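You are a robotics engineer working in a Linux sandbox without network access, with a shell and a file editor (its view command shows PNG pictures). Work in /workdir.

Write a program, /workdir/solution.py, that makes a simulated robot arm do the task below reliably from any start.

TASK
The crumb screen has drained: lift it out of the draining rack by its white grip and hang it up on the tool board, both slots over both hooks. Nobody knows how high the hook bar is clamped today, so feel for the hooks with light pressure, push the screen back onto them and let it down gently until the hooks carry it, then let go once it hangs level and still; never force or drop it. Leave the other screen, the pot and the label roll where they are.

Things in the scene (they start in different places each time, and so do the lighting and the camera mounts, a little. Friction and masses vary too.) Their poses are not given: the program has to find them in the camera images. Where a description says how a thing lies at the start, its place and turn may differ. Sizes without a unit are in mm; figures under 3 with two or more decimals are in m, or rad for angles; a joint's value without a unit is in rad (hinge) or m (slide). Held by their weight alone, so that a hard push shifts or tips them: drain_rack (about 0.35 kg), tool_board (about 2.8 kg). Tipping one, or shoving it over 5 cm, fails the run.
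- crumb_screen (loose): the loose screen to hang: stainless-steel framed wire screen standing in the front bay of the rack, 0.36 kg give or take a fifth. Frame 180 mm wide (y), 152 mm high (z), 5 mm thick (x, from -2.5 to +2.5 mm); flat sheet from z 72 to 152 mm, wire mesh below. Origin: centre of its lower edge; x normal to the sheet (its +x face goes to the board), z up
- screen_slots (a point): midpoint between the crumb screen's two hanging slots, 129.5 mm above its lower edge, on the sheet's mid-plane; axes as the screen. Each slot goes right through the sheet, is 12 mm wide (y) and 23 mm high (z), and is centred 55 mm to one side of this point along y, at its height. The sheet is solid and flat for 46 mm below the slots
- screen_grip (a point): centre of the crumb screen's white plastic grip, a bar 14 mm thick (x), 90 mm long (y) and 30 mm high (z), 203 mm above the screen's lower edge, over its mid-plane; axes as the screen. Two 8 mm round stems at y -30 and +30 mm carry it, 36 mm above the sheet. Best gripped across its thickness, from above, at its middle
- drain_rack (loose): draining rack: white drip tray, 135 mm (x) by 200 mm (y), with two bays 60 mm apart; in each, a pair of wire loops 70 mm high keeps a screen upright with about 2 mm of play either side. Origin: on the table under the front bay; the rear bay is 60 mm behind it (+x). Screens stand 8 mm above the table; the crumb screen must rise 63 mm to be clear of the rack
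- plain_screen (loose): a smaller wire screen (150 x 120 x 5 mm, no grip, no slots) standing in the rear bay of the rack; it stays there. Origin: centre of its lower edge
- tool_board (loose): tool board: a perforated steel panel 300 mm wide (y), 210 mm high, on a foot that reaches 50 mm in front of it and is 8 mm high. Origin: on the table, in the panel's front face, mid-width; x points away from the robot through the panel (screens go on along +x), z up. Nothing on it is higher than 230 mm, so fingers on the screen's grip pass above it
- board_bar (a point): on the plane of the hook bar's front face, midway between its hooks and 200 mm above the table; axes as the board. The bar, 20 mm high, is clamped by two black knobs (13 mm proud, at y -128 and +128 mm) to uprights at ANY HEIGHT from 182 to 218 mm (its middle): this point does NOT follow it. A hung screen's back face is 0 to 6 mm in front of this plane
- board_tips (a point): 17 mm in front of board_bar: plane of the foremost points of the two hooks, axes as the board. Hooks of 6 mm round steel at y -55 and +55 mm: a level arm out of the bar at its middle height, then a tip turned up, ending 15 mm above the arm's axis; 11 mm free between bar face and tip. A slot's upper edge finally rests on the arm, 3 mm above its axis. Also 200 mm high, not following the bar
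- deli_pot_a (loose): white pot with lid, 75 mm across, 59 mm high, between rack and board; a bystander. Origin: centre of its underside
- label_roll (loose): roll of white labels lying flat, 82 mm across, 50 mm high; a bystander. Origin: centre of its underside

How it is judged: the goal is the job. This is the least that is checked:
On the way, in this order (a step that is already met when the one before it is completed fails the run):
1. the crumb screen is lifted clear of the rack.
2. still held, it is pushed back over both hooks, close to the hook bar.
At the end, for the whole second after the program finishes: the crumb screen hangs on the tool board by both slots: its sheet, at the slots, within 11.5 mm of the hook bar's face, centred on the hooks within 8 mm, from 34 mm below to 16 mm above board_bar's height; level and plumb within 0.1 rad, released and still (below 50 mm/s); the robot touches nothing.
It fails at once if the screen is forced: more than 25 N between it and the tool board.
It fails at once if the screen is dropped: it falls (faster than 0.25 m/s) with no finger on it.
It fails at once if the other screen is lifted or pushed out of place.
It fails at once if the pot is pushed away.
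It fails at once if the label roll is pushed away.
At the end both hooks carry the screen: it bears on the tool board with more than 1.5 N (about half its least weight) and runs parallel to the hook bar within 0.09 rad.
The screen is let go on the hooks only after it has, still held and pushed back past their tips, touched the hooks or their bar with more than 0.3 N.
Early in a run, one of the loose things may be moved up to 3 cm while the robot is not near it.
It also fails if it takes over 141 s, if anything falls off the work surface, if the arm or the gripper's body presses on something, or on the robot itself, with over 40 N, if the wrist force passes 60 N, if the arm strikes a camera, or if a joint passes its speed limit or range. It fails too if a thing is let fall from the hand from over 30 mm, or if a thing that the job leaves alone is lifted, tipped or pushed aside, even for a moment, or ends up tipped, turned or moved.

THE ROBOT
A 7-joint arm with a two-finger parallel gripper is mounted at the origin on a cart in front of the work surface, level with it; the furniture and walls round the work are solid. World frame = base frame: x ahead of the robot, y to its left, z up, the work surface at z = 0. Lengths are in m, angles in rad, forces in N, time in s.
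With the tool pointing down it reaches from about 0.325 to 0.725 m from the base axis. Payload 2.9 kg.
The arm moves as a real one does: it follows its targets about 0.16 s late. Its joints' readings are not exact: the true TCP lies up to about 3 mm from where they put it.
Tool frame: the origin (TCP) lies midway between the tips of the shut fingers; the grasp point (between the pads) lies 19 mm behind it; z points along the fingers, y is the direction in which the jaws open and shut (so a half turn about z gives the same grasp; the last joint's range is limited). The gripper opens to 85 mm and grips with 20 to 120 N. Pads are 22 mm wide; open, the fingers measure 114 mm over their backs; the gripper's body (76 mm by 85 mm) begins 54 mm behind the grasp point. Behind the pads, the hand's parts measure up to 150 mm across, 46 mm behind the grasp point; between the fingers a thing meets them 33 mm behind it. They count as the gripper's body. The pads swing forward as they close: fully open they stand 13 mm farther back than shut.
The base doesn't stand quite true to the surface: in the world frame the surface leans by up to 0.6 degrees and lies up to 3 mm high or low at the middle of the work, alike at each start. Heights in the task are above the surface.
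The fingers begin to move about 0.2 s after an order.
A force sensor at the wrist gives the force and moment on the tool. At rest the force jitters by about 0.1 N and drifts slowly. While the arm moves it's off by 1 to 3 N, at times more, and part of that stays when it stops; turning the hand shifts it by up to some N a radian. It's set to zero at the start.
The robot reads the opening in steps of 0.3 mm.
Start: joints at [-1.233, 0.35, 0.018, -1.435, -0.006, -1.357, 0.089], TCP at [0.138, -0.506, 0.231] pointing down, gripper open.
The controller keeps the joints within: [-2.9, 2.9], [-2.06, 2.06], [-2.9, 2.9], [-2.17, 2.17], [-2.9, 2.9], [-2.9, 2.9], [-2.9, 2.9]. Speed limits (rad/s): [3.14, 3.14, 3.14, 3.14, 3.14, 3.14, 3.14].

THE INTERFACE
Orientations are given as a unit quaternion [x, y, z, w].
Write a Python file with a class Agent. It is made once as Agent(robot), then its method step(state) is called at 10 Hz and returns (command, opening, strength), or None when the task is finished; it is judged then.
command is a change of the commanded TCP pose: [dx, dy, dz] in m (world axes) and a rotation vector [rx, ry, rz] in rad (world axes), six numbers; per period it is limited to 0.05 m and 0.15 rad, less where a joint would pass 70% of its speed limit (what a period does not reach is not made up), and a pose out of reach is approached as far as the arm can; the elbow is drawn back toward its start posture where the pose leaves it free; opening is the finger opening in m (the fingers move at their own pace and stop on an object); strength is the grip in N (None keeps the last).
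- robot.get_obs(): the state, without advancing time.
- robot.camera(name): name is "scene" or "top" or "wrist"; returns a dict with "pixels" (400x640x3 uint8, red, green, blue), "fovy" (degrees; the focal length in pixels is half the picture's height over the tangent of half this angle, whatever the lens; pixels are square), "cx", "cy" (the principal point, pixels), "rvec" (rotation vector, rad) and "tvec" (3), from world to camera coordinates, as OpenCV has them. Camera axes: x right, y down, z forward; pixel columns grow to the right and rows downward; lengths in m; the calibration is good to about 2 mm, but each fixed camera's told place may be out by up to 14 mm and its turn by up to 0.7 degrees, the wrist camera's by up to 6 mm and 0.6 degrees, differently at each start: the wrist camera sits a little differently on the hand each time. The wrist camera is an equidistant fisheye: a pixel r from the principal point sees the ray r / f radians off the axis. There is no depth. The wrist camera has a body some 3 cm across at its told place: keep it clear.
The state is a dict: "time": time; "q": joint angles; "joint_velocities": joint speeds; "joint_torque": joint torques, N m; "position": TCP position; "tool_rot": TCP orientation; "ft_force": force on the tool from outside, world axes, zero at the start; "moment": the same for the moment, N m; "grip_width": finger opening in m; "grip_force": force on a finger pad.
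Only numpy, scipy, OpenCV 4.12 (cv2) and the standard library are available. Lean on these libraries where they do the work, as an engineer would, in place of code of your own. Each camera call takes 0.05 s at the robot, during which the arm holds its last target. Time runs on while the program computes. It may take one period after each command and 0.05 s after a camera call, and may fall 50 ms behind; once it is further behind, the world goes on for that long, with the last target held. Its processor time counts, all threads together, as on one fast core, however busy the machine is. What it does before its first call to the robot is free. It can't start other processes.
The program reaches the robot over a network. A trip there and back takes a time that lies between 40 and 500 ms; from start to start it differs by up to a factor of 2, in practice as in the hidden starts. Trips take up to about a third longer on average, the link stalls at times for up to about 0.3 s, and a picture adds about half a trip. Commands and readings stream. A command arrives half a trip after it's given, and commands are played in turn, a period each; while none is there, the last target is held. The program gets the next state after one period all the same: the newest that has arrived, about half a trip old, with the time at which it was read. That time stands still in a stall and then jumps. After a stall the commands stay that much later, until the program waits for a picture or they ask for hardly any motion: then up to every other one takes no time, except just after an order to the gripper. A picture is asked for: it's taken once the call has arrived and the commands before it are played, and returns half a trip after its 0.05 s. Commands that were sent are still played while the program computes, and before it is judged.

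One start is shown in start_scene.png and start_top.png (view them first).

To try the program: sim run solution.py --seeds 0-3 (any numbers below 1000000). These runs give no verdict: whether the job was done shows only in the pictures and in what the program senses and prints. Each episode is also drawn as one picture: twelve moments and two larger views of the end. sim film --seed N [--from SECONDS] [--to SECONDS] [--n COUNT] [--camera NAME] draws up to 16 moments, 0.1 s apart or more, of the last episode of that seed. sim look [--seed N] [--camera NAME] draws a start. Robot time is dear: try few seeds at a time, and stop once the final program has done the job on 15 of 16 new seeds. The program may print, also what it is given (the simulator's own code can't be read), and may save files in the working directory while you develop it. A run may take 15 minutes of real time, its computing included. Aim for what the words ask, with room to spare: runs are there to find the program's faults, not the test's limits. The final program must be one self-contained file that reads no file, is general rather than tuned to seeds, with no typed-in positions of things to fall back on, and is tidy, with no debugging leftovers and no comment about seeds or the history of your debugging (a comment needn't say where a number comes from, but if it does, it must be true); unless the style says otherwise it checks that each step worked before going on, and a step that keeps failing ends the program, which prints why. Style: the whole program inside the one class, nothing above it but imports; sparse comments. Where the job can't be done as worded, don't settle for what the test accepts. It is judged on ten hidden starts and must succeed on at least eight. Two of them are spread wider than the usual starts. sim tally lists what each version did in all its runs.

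View /workdir/start_scene.png

View /workdir/start_top.png

```bash
cd /workdir; ls -la; sim --help; sim run --help; sim look --help; sim film --help; nproc; python3 -c "import sys,scipy,cv2;print(sys.version,scipy.__version__,cv2.__version__)"
```

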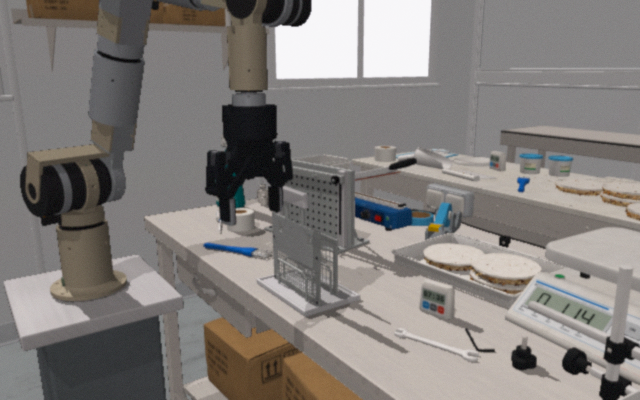

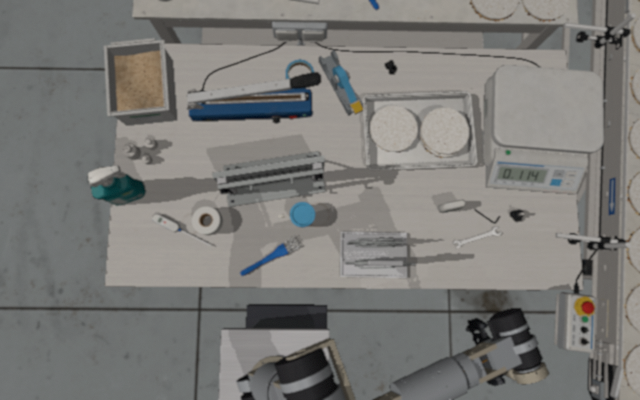

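```text
total 696
drwxr-xr-x  3 agent agent   4096 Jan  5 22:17 .
drwxr-xr-x 23 root  root    4096 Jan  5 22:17 ..
drwxr-xr-x  2 agent agent   4096 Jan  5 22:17 pics
-rw-r--r--  1 agent agent 397491 Jan  1  1970 start_scene.png
-rw-r--r--  1 agent agent 296114 Jan  1  1970 start_top.png
usage: sim [-h] {run,look,film,tally} ...

positional arguments:
  {run,look,film,tally}

options:
  -h, --help            show this help message and exit
usage: sim run [-h] [--seeds SEEDS] [--film] program

positional arguments:
  program

options:
  -h, --help     show this help message and exit
  --seeds SEEDS
  --film
usage: sim look [-h] [--seed SEED] [--camera CAMERA]

options:
  -h, --help       show this help message and exit
  --seed SEED
  --camera CAMERA
usage: sim film [-h] [--seed SEED] [--from START] [--to STOP] [--n N]
                [--camera CAMERA]

options:
  -h, --help       show this help message and exit
  --seed SEED
  --from START
  --to STOP
  --n N
  --camera CAMERA
4
3.13.15 (main, Aug  5 2026, 12:25:43) [GCC 15.3.0] 1.16.1 4.12.0
```

```bash
cd /workdir; for s in 1 2 3 4 5 6; do sim look --seed $s --camera top; done; sim look --seed 1 --camera wrist; ls pics
```

```text
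picture: /workdir/pics/look_1.png
picture: /workdir/pics/look_2.png
picture: /workdir/pics/look_3.png
picture: /workdir/pics/look_4.png
picture: /workdir/pics/look_5.png
picture: /workdir/pics/look_6.png
picture: /workdir/pics/look_7.png
look_1.png
look_2.png
look_3.png
look_4.png
look_5.png
look_6.png
look_7.png
```

```bash
cd /workdir; python3 -c "
import cv2,numpy as np
I=[cv2.imread(f'pics/look_{i}.png') for i in range(1,8)]
print([i.shape for i in I])
cv2.imwrite('m.png',np.vstack([np.hstack(I[i:i+2]) for i in (0,2,4)]))"
```

View /workdir/m.png

View /workdir/pics/look_7.png

```text
[(400, 640, 3), (400, 640, 3), (400, 640, 3), (400, 640, 3), (400, 640, 3), (400, 640, 3), (400, 640, 3)]
```

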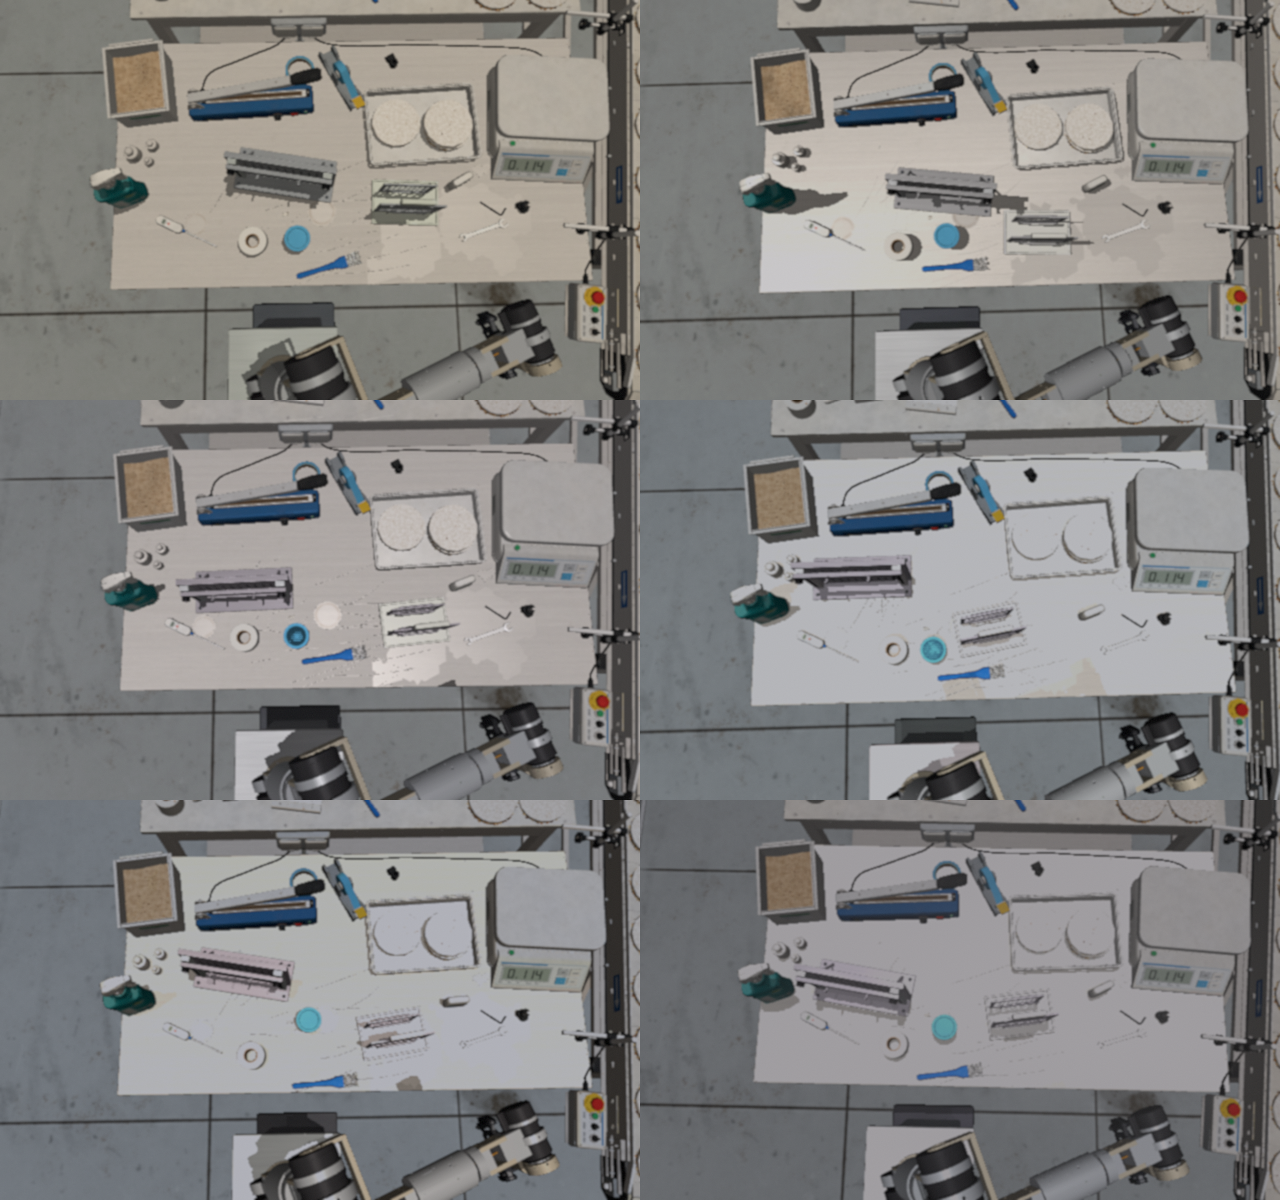

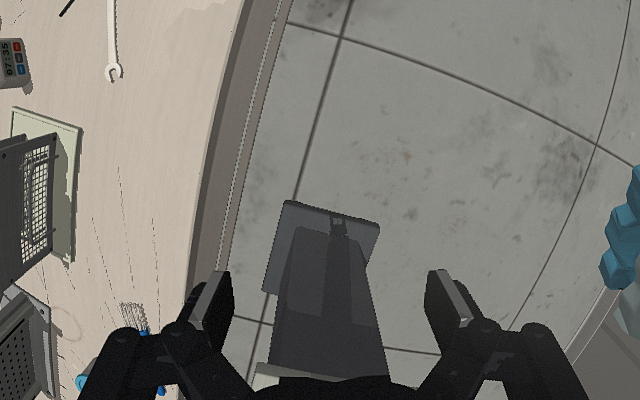

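```bash
cd /workdir; mkdir -p dev; cat > dev/p0.py <<'E'
import numpy as np, cv2, pickle
from scipy.spatial.transform import Rotation as R
np.set_printoptions(precision=4,suppress=True)
class Agent:
    def __init__(s,robot): s.r=robot; s.n=0
    def step(s,st):
        s.n+=1
        if s.n==1:
            print(st)
            Rt=R.from_quat(st['tool_rot']).as_matrix(); print(Rt)
            for n in ('scene','top','wrist'):
                c=s.r.camera(n); Rc=R.from_rotvec(np.ravel(c['rvec'])).as_matrix(); p=-Rc.T@np.ravel(c['tvec'])
                print(n,{k:v for k,v in c.items() if k!='pixels'},p,Rc.T,s.r.get_obs()['time'])
            print(Rt.T@(p-st['position']),Rt.T@Rc.T)
        print(st['time'])
        if s.n>5: return None
        return np.zeros(6),0.085,None
E
sim run dev/p0.py --seeds 1
```

```text
seed 1: ran (3.73 s)
  peaks (forces smoothed over 0.04 s; joint_speed as a share of its limit): {'wrist_N': 0.11, 'joint_speed': 0.01}
  printed:
    {'time': 0.0, 'q': array([-1.229 ,  0.3498,  0.0222, -1.4348, -0.0059, -1.3561,  0.0907]), 'joint_velocities': array([-0.0028, -0.0009, -0.0004,  0.0016, -0.0003,  0.0005,  0.0001]), 'joint_torque': array([ -0.5073, -34.9265,  -1.5419,  17.2915,  -2.2722,  -0.0207,
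             0.0148]), 'position': array([ 0.1428, -0.5058,  0.231 ]), 'tool_rot': array([ 0.7969, -0.6042,  0.0009, -0.0005]), 'ft_force': array([0., 0., 0.]), 'moment': array([ 0.0052, -0.0118,  0.0035]), 'grip_force': 0.0, 'grip_width': 0.085536}
    [[ 0.2699 -0.9629  0.002 ]
     [-0.9629 -0.2699 -0.0002]
     [ 0.0008 -0.0019 -1.    ]]
    scene {'fovy': 41.573437170996236, 'cx': 324.3979921776056, 'cy': 202.6838926627663, 'rvec': array([ 1.7353, -0.5426,  0.4267]), 'tvec': array([-0.5092,  0.1878,  1.1289])} [-0.1796 -1.1608  0.4352] [[ 0.8234 -0.1305  0.5522]
     [-0.5674 -0.1833  0.8028]
     [-0.0035 -0.9744 -0.225 ]] 0.375
    top {'fovy': 45.4932736239124, 'cx': 317.978414981776, 'cy': 196.3016994745601, 'rvec': array([ 2.122 , -2.1633,  0.1533]), 'tvec': array([-0.0826,  0.5215,  1.3653])} [ 0.3136 -0.097   1.4265] [[-0.0188 -0.989   0.1469]
     [-0.9998  0.0195  0.0031]
     [-0.0059 -0.1468 -0.9891]] 0.975
    wrist {'fovy': 58.71086610287249, 'cx': 321.01038146297276, 'cy': 195.99754222626285, 'rvec': array([-0.4184,  3.0264,  0.5115]), 'tvec': array([0.0076, 0.4543, 0.5528])} [ 0.1722 -0.5859  0.373 ] [[-0.9626 -0.2566 -0.0875]
     [-0.2711  0.909   0.3166]
     [-0.0017  0.3284 -0.9445]] 1.5583
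    [ 0.0852 -0.007  -0.1419] [[ 0.0012 -0.9443 -0.3292]
     [ 1.      0.001   0.0006]
     [-0.0002 -0.3292  0.9443]]
    0.0
    1.6667
    1.7667
    1.8583
    1.9667
    2.0583
seed 1 drawn, picture: /workdir/pics/film_1_1.png
1 run
```

```bash
cd /workdir; mkdir -p data; cat > dev/p1.py <<'E'
import numpy as np, cv2, pickle
from scipy.spatial.transform import Rotation as R
np.set_printoptions(precision=4,suppress=True,linewidth=150)
class Agent:
    def __init__(s,robot): s.r=robot; s.g=s.run(); s.op=0.085; s.D=[]
    def step(s,st):
        s.st=st
        return next(s.g,None)
    def ori(s,yaw=0,tilt=0):
        return R.from_euler('y',-tilt,degrees=True)*R.from_euler('z',yaw,degrees=True)*R.from_matrix([[0,-1,0],[-1,0,0],[0,0,-1]])
    def move(s,p,r):
        d=np.array(p)-s.p; w=(r*s.q.inv()).as_rotvec()
        n=int(max(np.linalg.norm(d)/0.02,np.linalg.norm(w)/0.07,5))+1
        u=np.linspace(0,1,n+1); u=np.diff(u*u*(3-2*u))
        for k in u: yield np.r_[d*k,w*k],s.op,None
        s.p=np.array(p); s.q=r
        for i in range(8): yield np.zeros(6),s.op,None
    def snap(s,n='wrist'):
        c=s.r.camera(n); o=s.r.get_obs(); s.D.append((n,c,o))
        print(len(s.D)-1,round(o['time'],2),(o['position']-s.p)*1e3,(R.from_quat(o['tool_rot'])*s.q.inv()).as_rotvec(),o['q'],o['ft_force'])
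    def run(s):
        s.p=s.st['position'].copy(); s.q=R.from_quat(s.st['tool_rot'])
        s.snap('top'); s.snap('scene')
        yield from s.move([0.18,-0.48,0.33],s.q)
        for p,y,t in [([0.32,-0.33,0.30],0,0),([0.38,-0.33,0.28],0,30),([0.41,-0.315,0.29],-90,20),([0.454,-0.315,0.29],0,0),([0.46,0,0.32],0,0),([0.48,0.02,0.28],0,30),([0.50,0,0.28],-90,25),([0.54,0,0.28],0,0)]:
            yield from s.move(p,s.ori(y,t)); s.snap()
        pickle.dump(s.D,open('data/p1.pkl','wb'))
E
sim run dev/p1.py --seeds 1; python3 -c "
import cv2,numpy as np,pickle
D=pickle.load(open('data/p1.pkl','rb'))
I=[d[1]['pixels'][...,::-1] for d in D[2:]]
cv2.imwrite('m.png',np.vstack([np.hstack(I[i:i+2]) for i in (0,2,4,6)]))"
```

View /workdir/m.png

```text
seed 1: ran (28.7 s)
  peaks (forces smoothed over 0.04 s; joint_speed as a share of its limit): {'wrist_N': 1.87, 'joint_speed': 0.69}
  printed:
    0 0.38 [-0.2089 -0.1231  0.1378] [-0.0005  0.0007  0.0002] [-1.229   0.3497  0.0223 -1.4347 -0.0068 -1.3562  0.0906] [-0.0169  0.22   -0.1483]
    1 0.97 [-0.1772 -0.131   0.1484] [-0.0005  0.0007  0.0003] [-1.2289  0.3497  0.0223 -1.4347 -0.0068 -1.3562  0.0906] [ 0.0453  0.1934 -0.1265]
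    2 4.89 [-5.3393 -0.3577 -0.1061] [ 0.0008  0.004  -0.0067] [-0.777   0.1561  0.0769 -1.5016 -0.014  -1.4879  0.8777] [0.0855 0.1652 0.0866]
    3 7.08 [-4.5606 -0.7917  0.3638] [ 0.0035  0.002  -0.0051] [-0.8627  0.0568 -0.0261 -1.7146  0.4587 -1.0701  0.5265] [0.0443 0.1496 0.2195]
    4 10.78 [-4.5135 -0.7482  0.2663] [ 0.0044 -0.001  -0.0064] [-0.6995  0.1275 -0.0199 -1.5773  0.251  -1.1811  2.3642] [-0.2087  0.4671 -0.1708]
    5 14.47 [-4.394  -0.7408  0.3229] [ 0.0003  0.002  -0.0062] [-0.6434  0.368   0.165  -1.2513 -0.0599 -1.5289  1.0904] [-0.0526  0.2653 -0.1885]
    6 17.51 [-4.4298 -0.6283  0.3198] [ 0.0008  0.0018 -0.0068] [-0.0533  0.1358  0.1726 -1.4715 -0.0222 -1.538   1.6962] [-0.005   0.1684 -0.1225]
    7 19.71 [-4.9192 -0.7199  0.6774] [ 0.0042  0.001  -0.0053] [ 0.1363 -0.1416  0.0534 -1.982  -0.1219 -0.79    1.8317] [-0.06   -0.2486  0.0508]
    8 23.43 [-5.8625  3.7783  5.8743] [-0.0329 -0.0199  0.0882] [-1.0778 -0.3355  1.0383 -1.9463  0.3707 -0.9282  2.8912] [-0.4338  0.3811  0.1703]
    9 27.22 [-6.306   3.5928  5.7734] [0.0193 0.0086 0.0937] [-0.3259  0.2966  0.5501 -1.3814 -0.1332 -1.5113  1.6903] [ 0.2063 -0.1188 -0.0087]
seed 1 drawn, picture: /workdir/pics/film_2_1.png
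1 run
```

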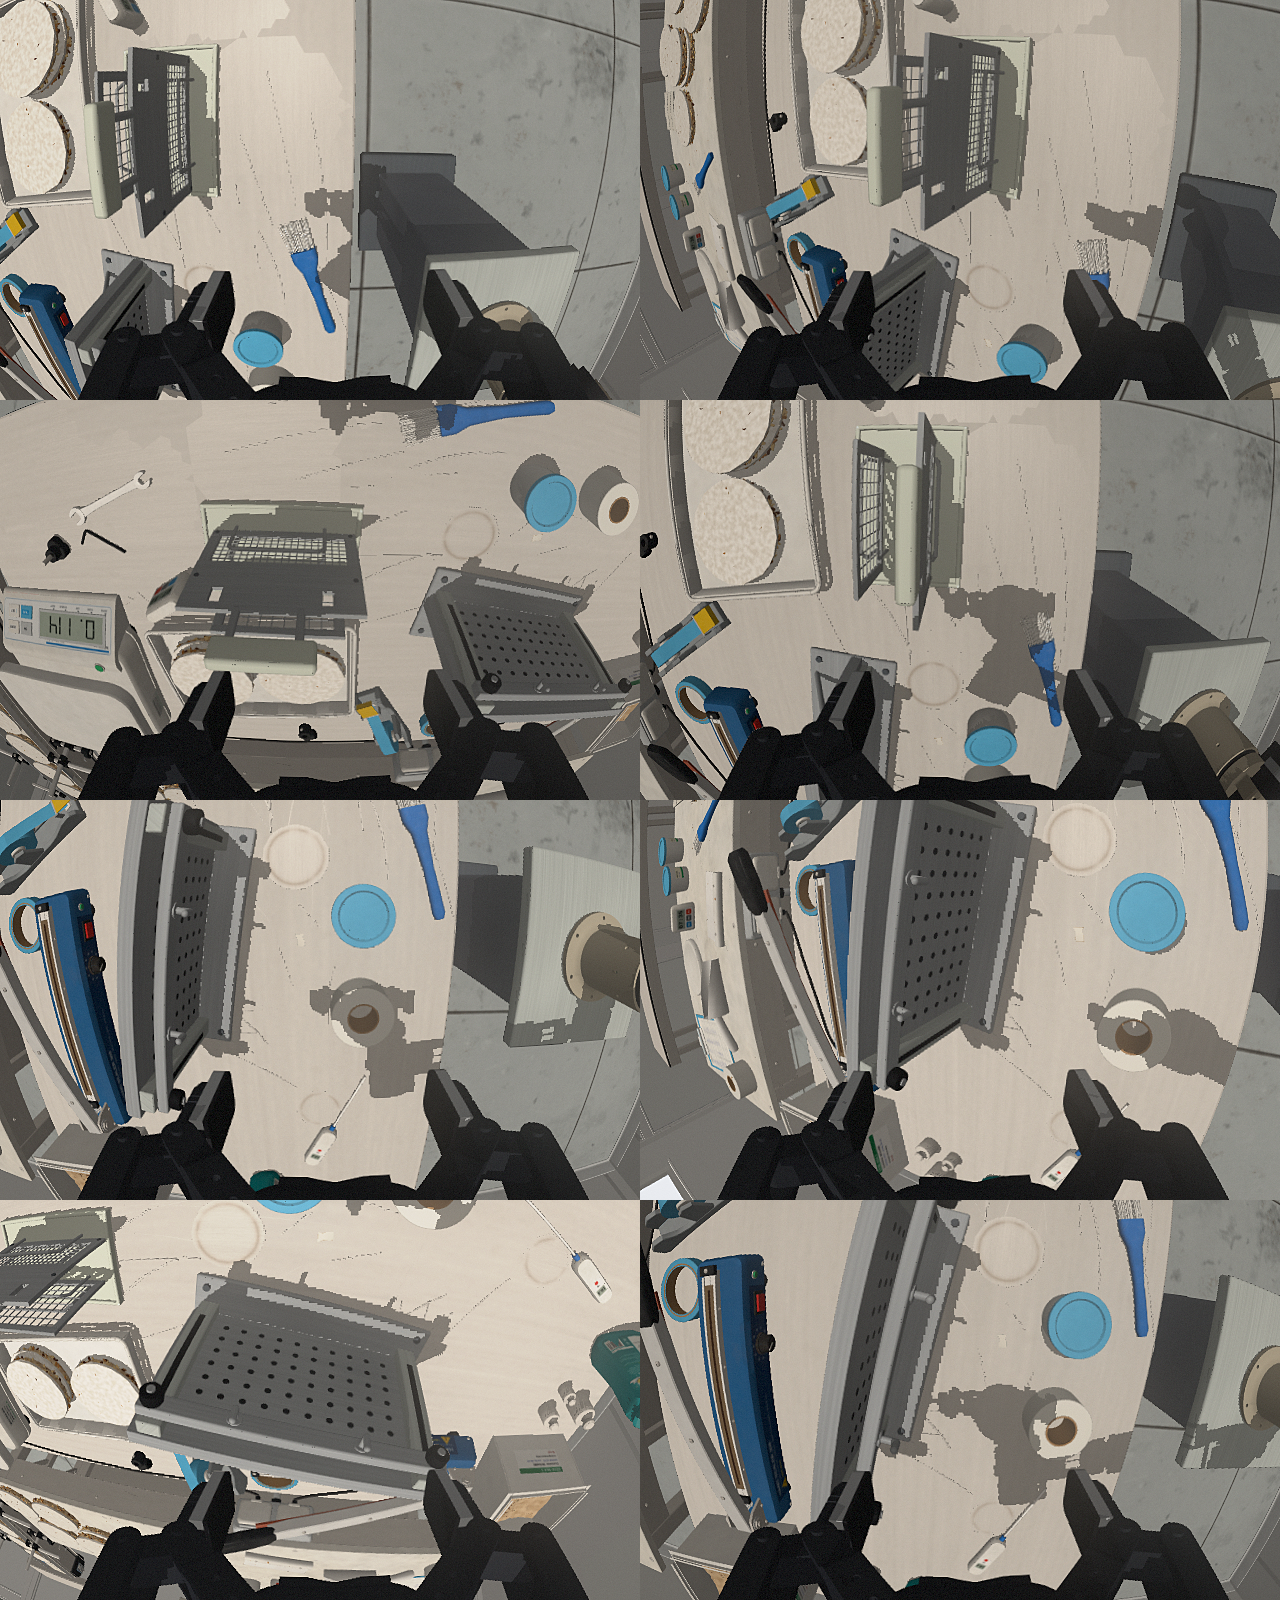

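```bash
cd /workdir; python3 -c "
import cv2,numpy as np,pickle
D=pickle.load(open('data/p1.pkl','rb'))
I=[d[1]['pixels'][...,::-1] for d in D]
z=lambda a,k:cv2.resize(a,None,fx=k,fy=k,interpolation=cv2.INTER_CUBIC)
cv2.imwrite('m.png',z(I[8][50:320,100:490][::-1,::-1],4))
cv2.imwrite('m2.png',np.hstack([z(I[3][10:260,200:410],4),z(I[5][0:250,190:360],4)]))"
```

View /workdir/m.png

View /workdir/m2.png

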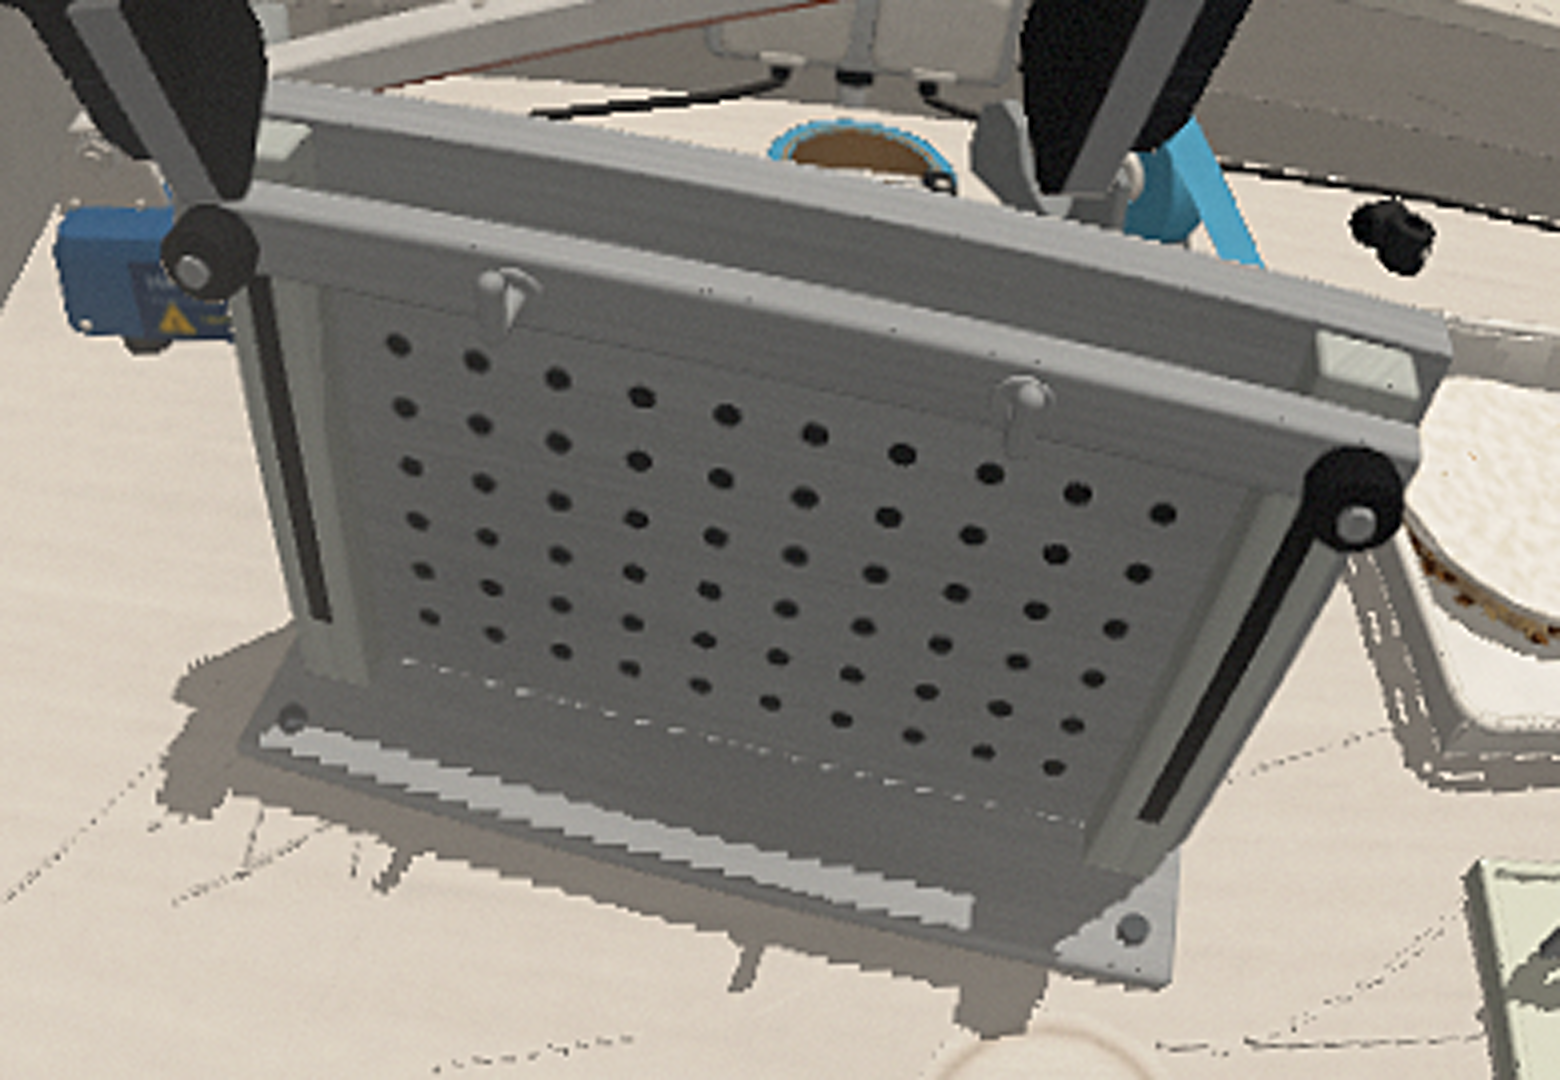

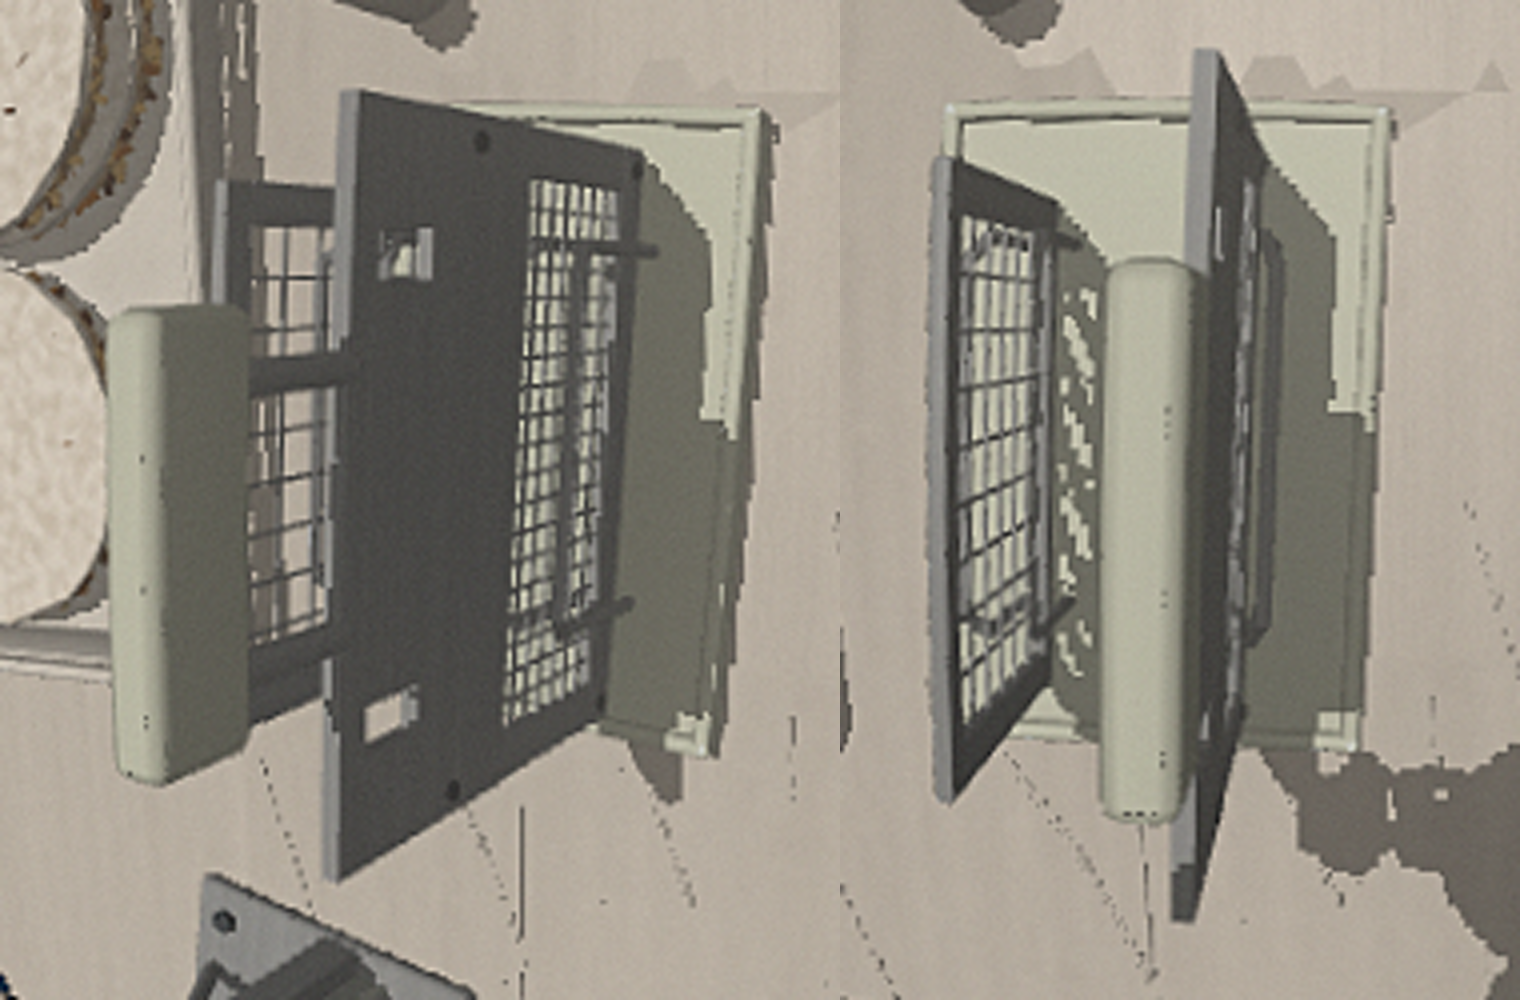

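```bash
cd /workdir; cat > dev/u.py <<'E'
import numpy as np,cv2,pickle
from scipy.spatial.transform import Rotation as R
from scipy.optimize import least_squares
np.set_printoptions(precision=4,suppress=True,linewidth=150)
def cam(c):
    Rc=R.from_rotvec(c['rvec']).as_matrix(); return Rc.T,-Rc.T@c['tvec']
def proj(c,P,he=np.zeros(6),fish=True):
    X=R.from_rotvec(c['rvec']).apply(P)+c['tvec']; X=R.from_rotvec(he[3:]).apply(X)+he[:3]
    f=200/np.tan(np.radians(c['fovy'])/2); r=np.hypot(X[:,0],X[:,1])
    k=np.arctan2(r,X[:,2])/r if fish else 1/X[:,2]
    return X[:,:2]*(f*k)[:,None]+[c['cx'],c['cy']]
E
cat > dev/a1.py <<'E'
from u import *
D=pickle.load(open('data/p1.pkl','rb'))
for n,c,o in D[2:]:
    Rc,p=cam(c); Rt=R.from_quat(o['tool_rot']).as_matrix()
    print(Rt.T@(p-o['position'])*1e3,R.from_matrix(Rt.T@Rc).as_rotvec(),c['fovy'],c['cx'])
def blobs(c):
    g=cv2.cvtColor(c['pixels'],cv2.COLOR_RGB2GRAY).astype(np.float32)
    g=cv2.GaussianBlur(g,(0,0),0.6)
    cl=cv2.morphologyEx(g,cv2.MORPH_CLOSE,np.ones((13,13)))
    d=1-g/cl
    n,l,st,ce=cv2.connectedComponentsWithStats((d>0.35).astype(np.uint8))
    return ce[(st[:,4]>4)&(st[:,4]<90)]
def grid(p):
    j,i=np.mgrid[0:6,0:10]
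    P=np.c_[0*i.ravel(),(4.5-i.ravel())*p[6],-j.ravel()*p[7]]
    return R.from_rotvec(p[3:6]).apply(P)+p[:3]
px=lambda u,v:[489.5-(u+.5)/4,319.5-(v+.5)/4]
uv=np.array([px(398,344),px(1162,513),px(429,616),px(1054,767)])
f=lambda x:np.r_[x[:3],0,0,x[3],x[4],x[4]]
s=least_squares(lambda x:np.r_[(proj(D[8][1],grid(f(x))[[0,9,50,59]])-uv).ravel(),(x[4]-0.022)*1e5],[.57,0,.16,0,.022]); print(s.x,s.fun)
B={k:blobs(D[k][1]) for k in (4,6,7,8)}
from scipy.spatial import cKDTree as T
best=[]
for pitch in np.arange(.019,.026,.0005):
    s=least_squares(lambda x:np.r_[(proj(D[8][1],grid(f(x))[[0,9,50,59]])-uv).ravel(),(x[4]-pitch)*1e5],[.57,0,.16,0,.022])
    e=np.mean([np.minimum(T(B[k]).query(proj(D[k][1],grid(f(s.x))))[0],8).mean() for k in B]); best.append((e,tuple(s.x))); print(pitch,e,s.x)
x=np.r_[f(np.array(min(best)[1])),np.zeros(6)]
for th in (6,4,3,2):
    M={}
    for k in B:
        d,i=T(B[k]).query(proj(D[k][1],grid(x),x[8:])); M[k]=(d<th,B[k][i])
    s=least_squares(lambda x:np.concatenate([(proj(D[k][1],grid(x),x[8:])-M[k][1])[M[k][0]].ravel() for k in B]+[x[8:11]/.004,x[11:]/.007]),x,x_scale=.01); x=s.x
    print(x*1e3,[M[k][0].sum() for k in B],s.fun.std())
np.save('data/x1.npy',x)
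E
python3 dev/a1.py
```

```text
[  85.16     -6.668  -143.4448] [-0.2594 -0.2624  1.5541] 58.71086610287249 321.01038146297276
[  85.5471   -6.7022 -141.9605] [-0.2628 -0.2631  1.5544] 58.71086610287249 321.01038146297276
[  85.4979   -7.2573 -141.8795] [-0.2625 -0.2642  1.5544] 58.71086610287249 321.01038146297276
[  85.2694   -7.0321 -141.853 ] [-0.2628 -0.2628  1.5535] 58.71086610287249 321.01038146297276
[  85.23     -6.8161 -141.9482] [-0.2626 -0.2642  1.554 ] 58.71086610287249 321.01038146297276
[  85.2203   -7.2482 -141.5644] [-0.2633 -0.2635  1.5541] 58.71086610287249 321.01038146297276
[  84.6105   -7.0028 -141.9931] [-0.264  -0.2647  1.5533] 58.71086610287249 321.01038146297276
[  85.0839   -7.1716 -141.742 ] [-0.2627 -0.2637  1.5532] 58.71086610287249 321.01038146297276
[ 0.6185 -0.02    0.1452 -0.1927  0.022 ] [ 0.3331  0.169   0.5935  0.625  -0.6968 -0.3074 -0.435  -0.6891  0.    ]
0.019 4.450261693986544 [ 0.5828 -0.0189  0.1767 -0.1927  0.019 ]
0.0195 3.7081982495189125 [ 0.5887 -0.0191  0.1714 -0.1927  0.0195]
0.02 3.7279369274958998 [ 0.5947 -0.0193  0.1662 -0.1927  0.02  ]
0.0205 2.732289599744128 [ 0.6006 -0.0194  0.1609 -0.1927  0.0205]
0.021 2.547590650753232 [ 0.6066 -0.0196  0.1557 -0.1927  0.021 ]
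0.021500000000000002 3.6163512250106207 [ 0.6125 -0.0198  0.1504 -0.1927  0.0215]
0.022000000000000002 3.770952150698039 [ 0.6185 -0.02    0.1452 -0.1927  0.022 ]
0.022500000000000003 4.091390504758366 [ 0.6245 -0.0201  0.1399 -0.1927  0.0225]
0.023000000000000003 4.957421670858567 [ 0.6304 -0.0203  0.1347 -0.1927  0.023 ]
0.023500000000000004 4.992709761072219 [ 0.6364 -0.0205  0.1294 -0.1927  0.0235]
0.024000000000000004 4.298723768208842 [ 0.6423 -0.0207  0.1241 -0.1927  0.024 ]
0.024500000000000004 4.240609564491055 [ 0.6483 -0.0208  0.1189 -0.1927  0.0245]
0.025000000000000005 4.719977866590983 [ 0.6542 -0.021   0.1136 -0.1927  0.025 ]
0.025500000000000005 4.821273366299101 [ 0.6602 -0.0212  0.1084 -0.1927  0.0255]
[ 600.2812  -18.7006  161.5005   17.0881  -30.1482 -168.1685   20.5115   21.05      0.2676   -2.177     1.0065   -3.6429   -6.4997    6.5245] [np.int64(50), np.int64(47), np.int64(60), np.int64(60)] 1.0965623816065053
[ 599.296   -18.7999  162.8332   19.1697  -33.246  -163.975    20.4773   21.0647    0.4518   -1.4931    1.9418   -0.9847   -7.1153    6.85  ] [np.int64(50), np.int64(37), np.int64(60), np.int64(60)] 0.8750311285526552
[ 599.9704  -18.7068  162.9893   13.0384  -14.1925 -166.899    20.6036   20.7851   -1.3373   -1.646     4.3762   -0.4202   -1.9458    7.2802] [np.int64(50), np.int64(22), np.int64(60), np.int64(60)] 0.38706923302796953
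[ 600.2521  -18.6551  162.548    11.9652  -13.0013 -168.5556   20.6336   20.7786   -1.5383   -1.78      4.2007   -1.2487   -1.3834    6.7903] [np.int64(50), np.int64(19), np.int64(60), np.int64(60)] 0.3346293819796501
```

```bash
cd /workdir; python3 - <<'E'
s=open('dev/p1.py').read()
i=s.index("        s.snap('top')")
s=s[:i].replace("/0.02,","/0.015,").replace("/0.07,","/0.06,")+'''        yield from s.move([0.18,-0.48,0.33],s.q)
        for p,y,t in [([0.40,-0.2,0.30],-40,40),([0.46,-0.15,0.27],-60,40),([0.46,-0.02,0.26],0,45),([0.46,0.06,0.26],0,45),([0.46,-0.10,0.26],0,45),([0.52,-0.02,0.27],0,45),([0.46,-0.02,0.33],0,45),([0.47,-0.02,0.2],0,45),([0.48,0.02,0.24],45,55),([0.46,0.0,0.20],80,60),([0.42,0.0,0.26],80,35),([0.44,0.0,0.29],-10,0)]:
            yield from s.move(p,s.ori(y,t)); s.snap()
        pickle.dump(s.D,open('data/p2.pkl','wb'))
'''
open('dev/p2.py','w').write(s)
E
cat > dev/fk.py <<'E'
from u import *
D=pickle.load(open('data/p1.pkl','rb'))
import itertools
def fk(q,L,sg,ax='zyzyzyz'):
    r=R.identity(); p=np.zeros(3)
    for i in range(7):
        r=r*R.from_euler(ax[i],sg[i]*q[i]); p=p+r.apply(L[3*i:3*i+3])
    return p,r
best=[]
for sg in itertools.product((1,-1),repeat=6):
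    sg=(1,)+sg
    E=R.concatenate([fk(o['q'],np.zeros(21),sg)[1].inv()*R.from_quat(o['tool_rot']) for _,_,o in D])
    best.append(((E*E[0].inv()).magnitude().mean(),sg,tuple(E[0].as_rotvec())))
print(sorted(best)[:4]); sg=max(b[1] for b in sorted(best)[:2])
s=least_squares(lambda L:np.r_[np.concatenate([fk(o['q'],L,sg)[0]-o['position'] for _,_,o in D]),L*1e-4],np.zeros(21)); print(sg,s.x.reshape(7,3),abs(s.fun[:-21]).max())
E
python3 dev/fk.py
```

```text
[(np.float64(2.8027944426270204e-16), (1, 1, 1, -1, 1, -1, 1), (np.float64(3.303911494137863e-17), np.float64(-2.3842660266974274e-18), np.float64(3.1415675139037997))), (np.float64(0.28492771579209675), (1, 1, 1, -1, -1, -1, 1), (np.float64(-0.001881791497234035), np.float64(-0.020708331354140026), np.float64(3.1386105278338086))), (np.float64(0.36754369211435867), (1, 1, 1, 1, -1, -1, -1), (np.float64(-3.088806041763989), np.float64(0.002764135498990349), np.float64(-0.4214003803618588))), (np.float64(0.3750013643468149), (1, -1, 1, 1, -1, 1, 1), (np.float64(-0.001336149751888339), np.float64(0.02415301502442072), np.float64(3.138601057432796)))]
(1, 1, 1, -1, 1, -1, 1) [[ 0.      0.0328  0.2278]
 [-0.      0.0328  0.2119]
 [ 0.     -0.0285  0.2119]
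 [-0.     -0.0285  0.1927]
 [ 0.     -0.0263  0.1927]
 [ 0.     -0.0263  0.1564]
 [ 0.     -0.      0.1564]] 9.482090501666818e-09
```

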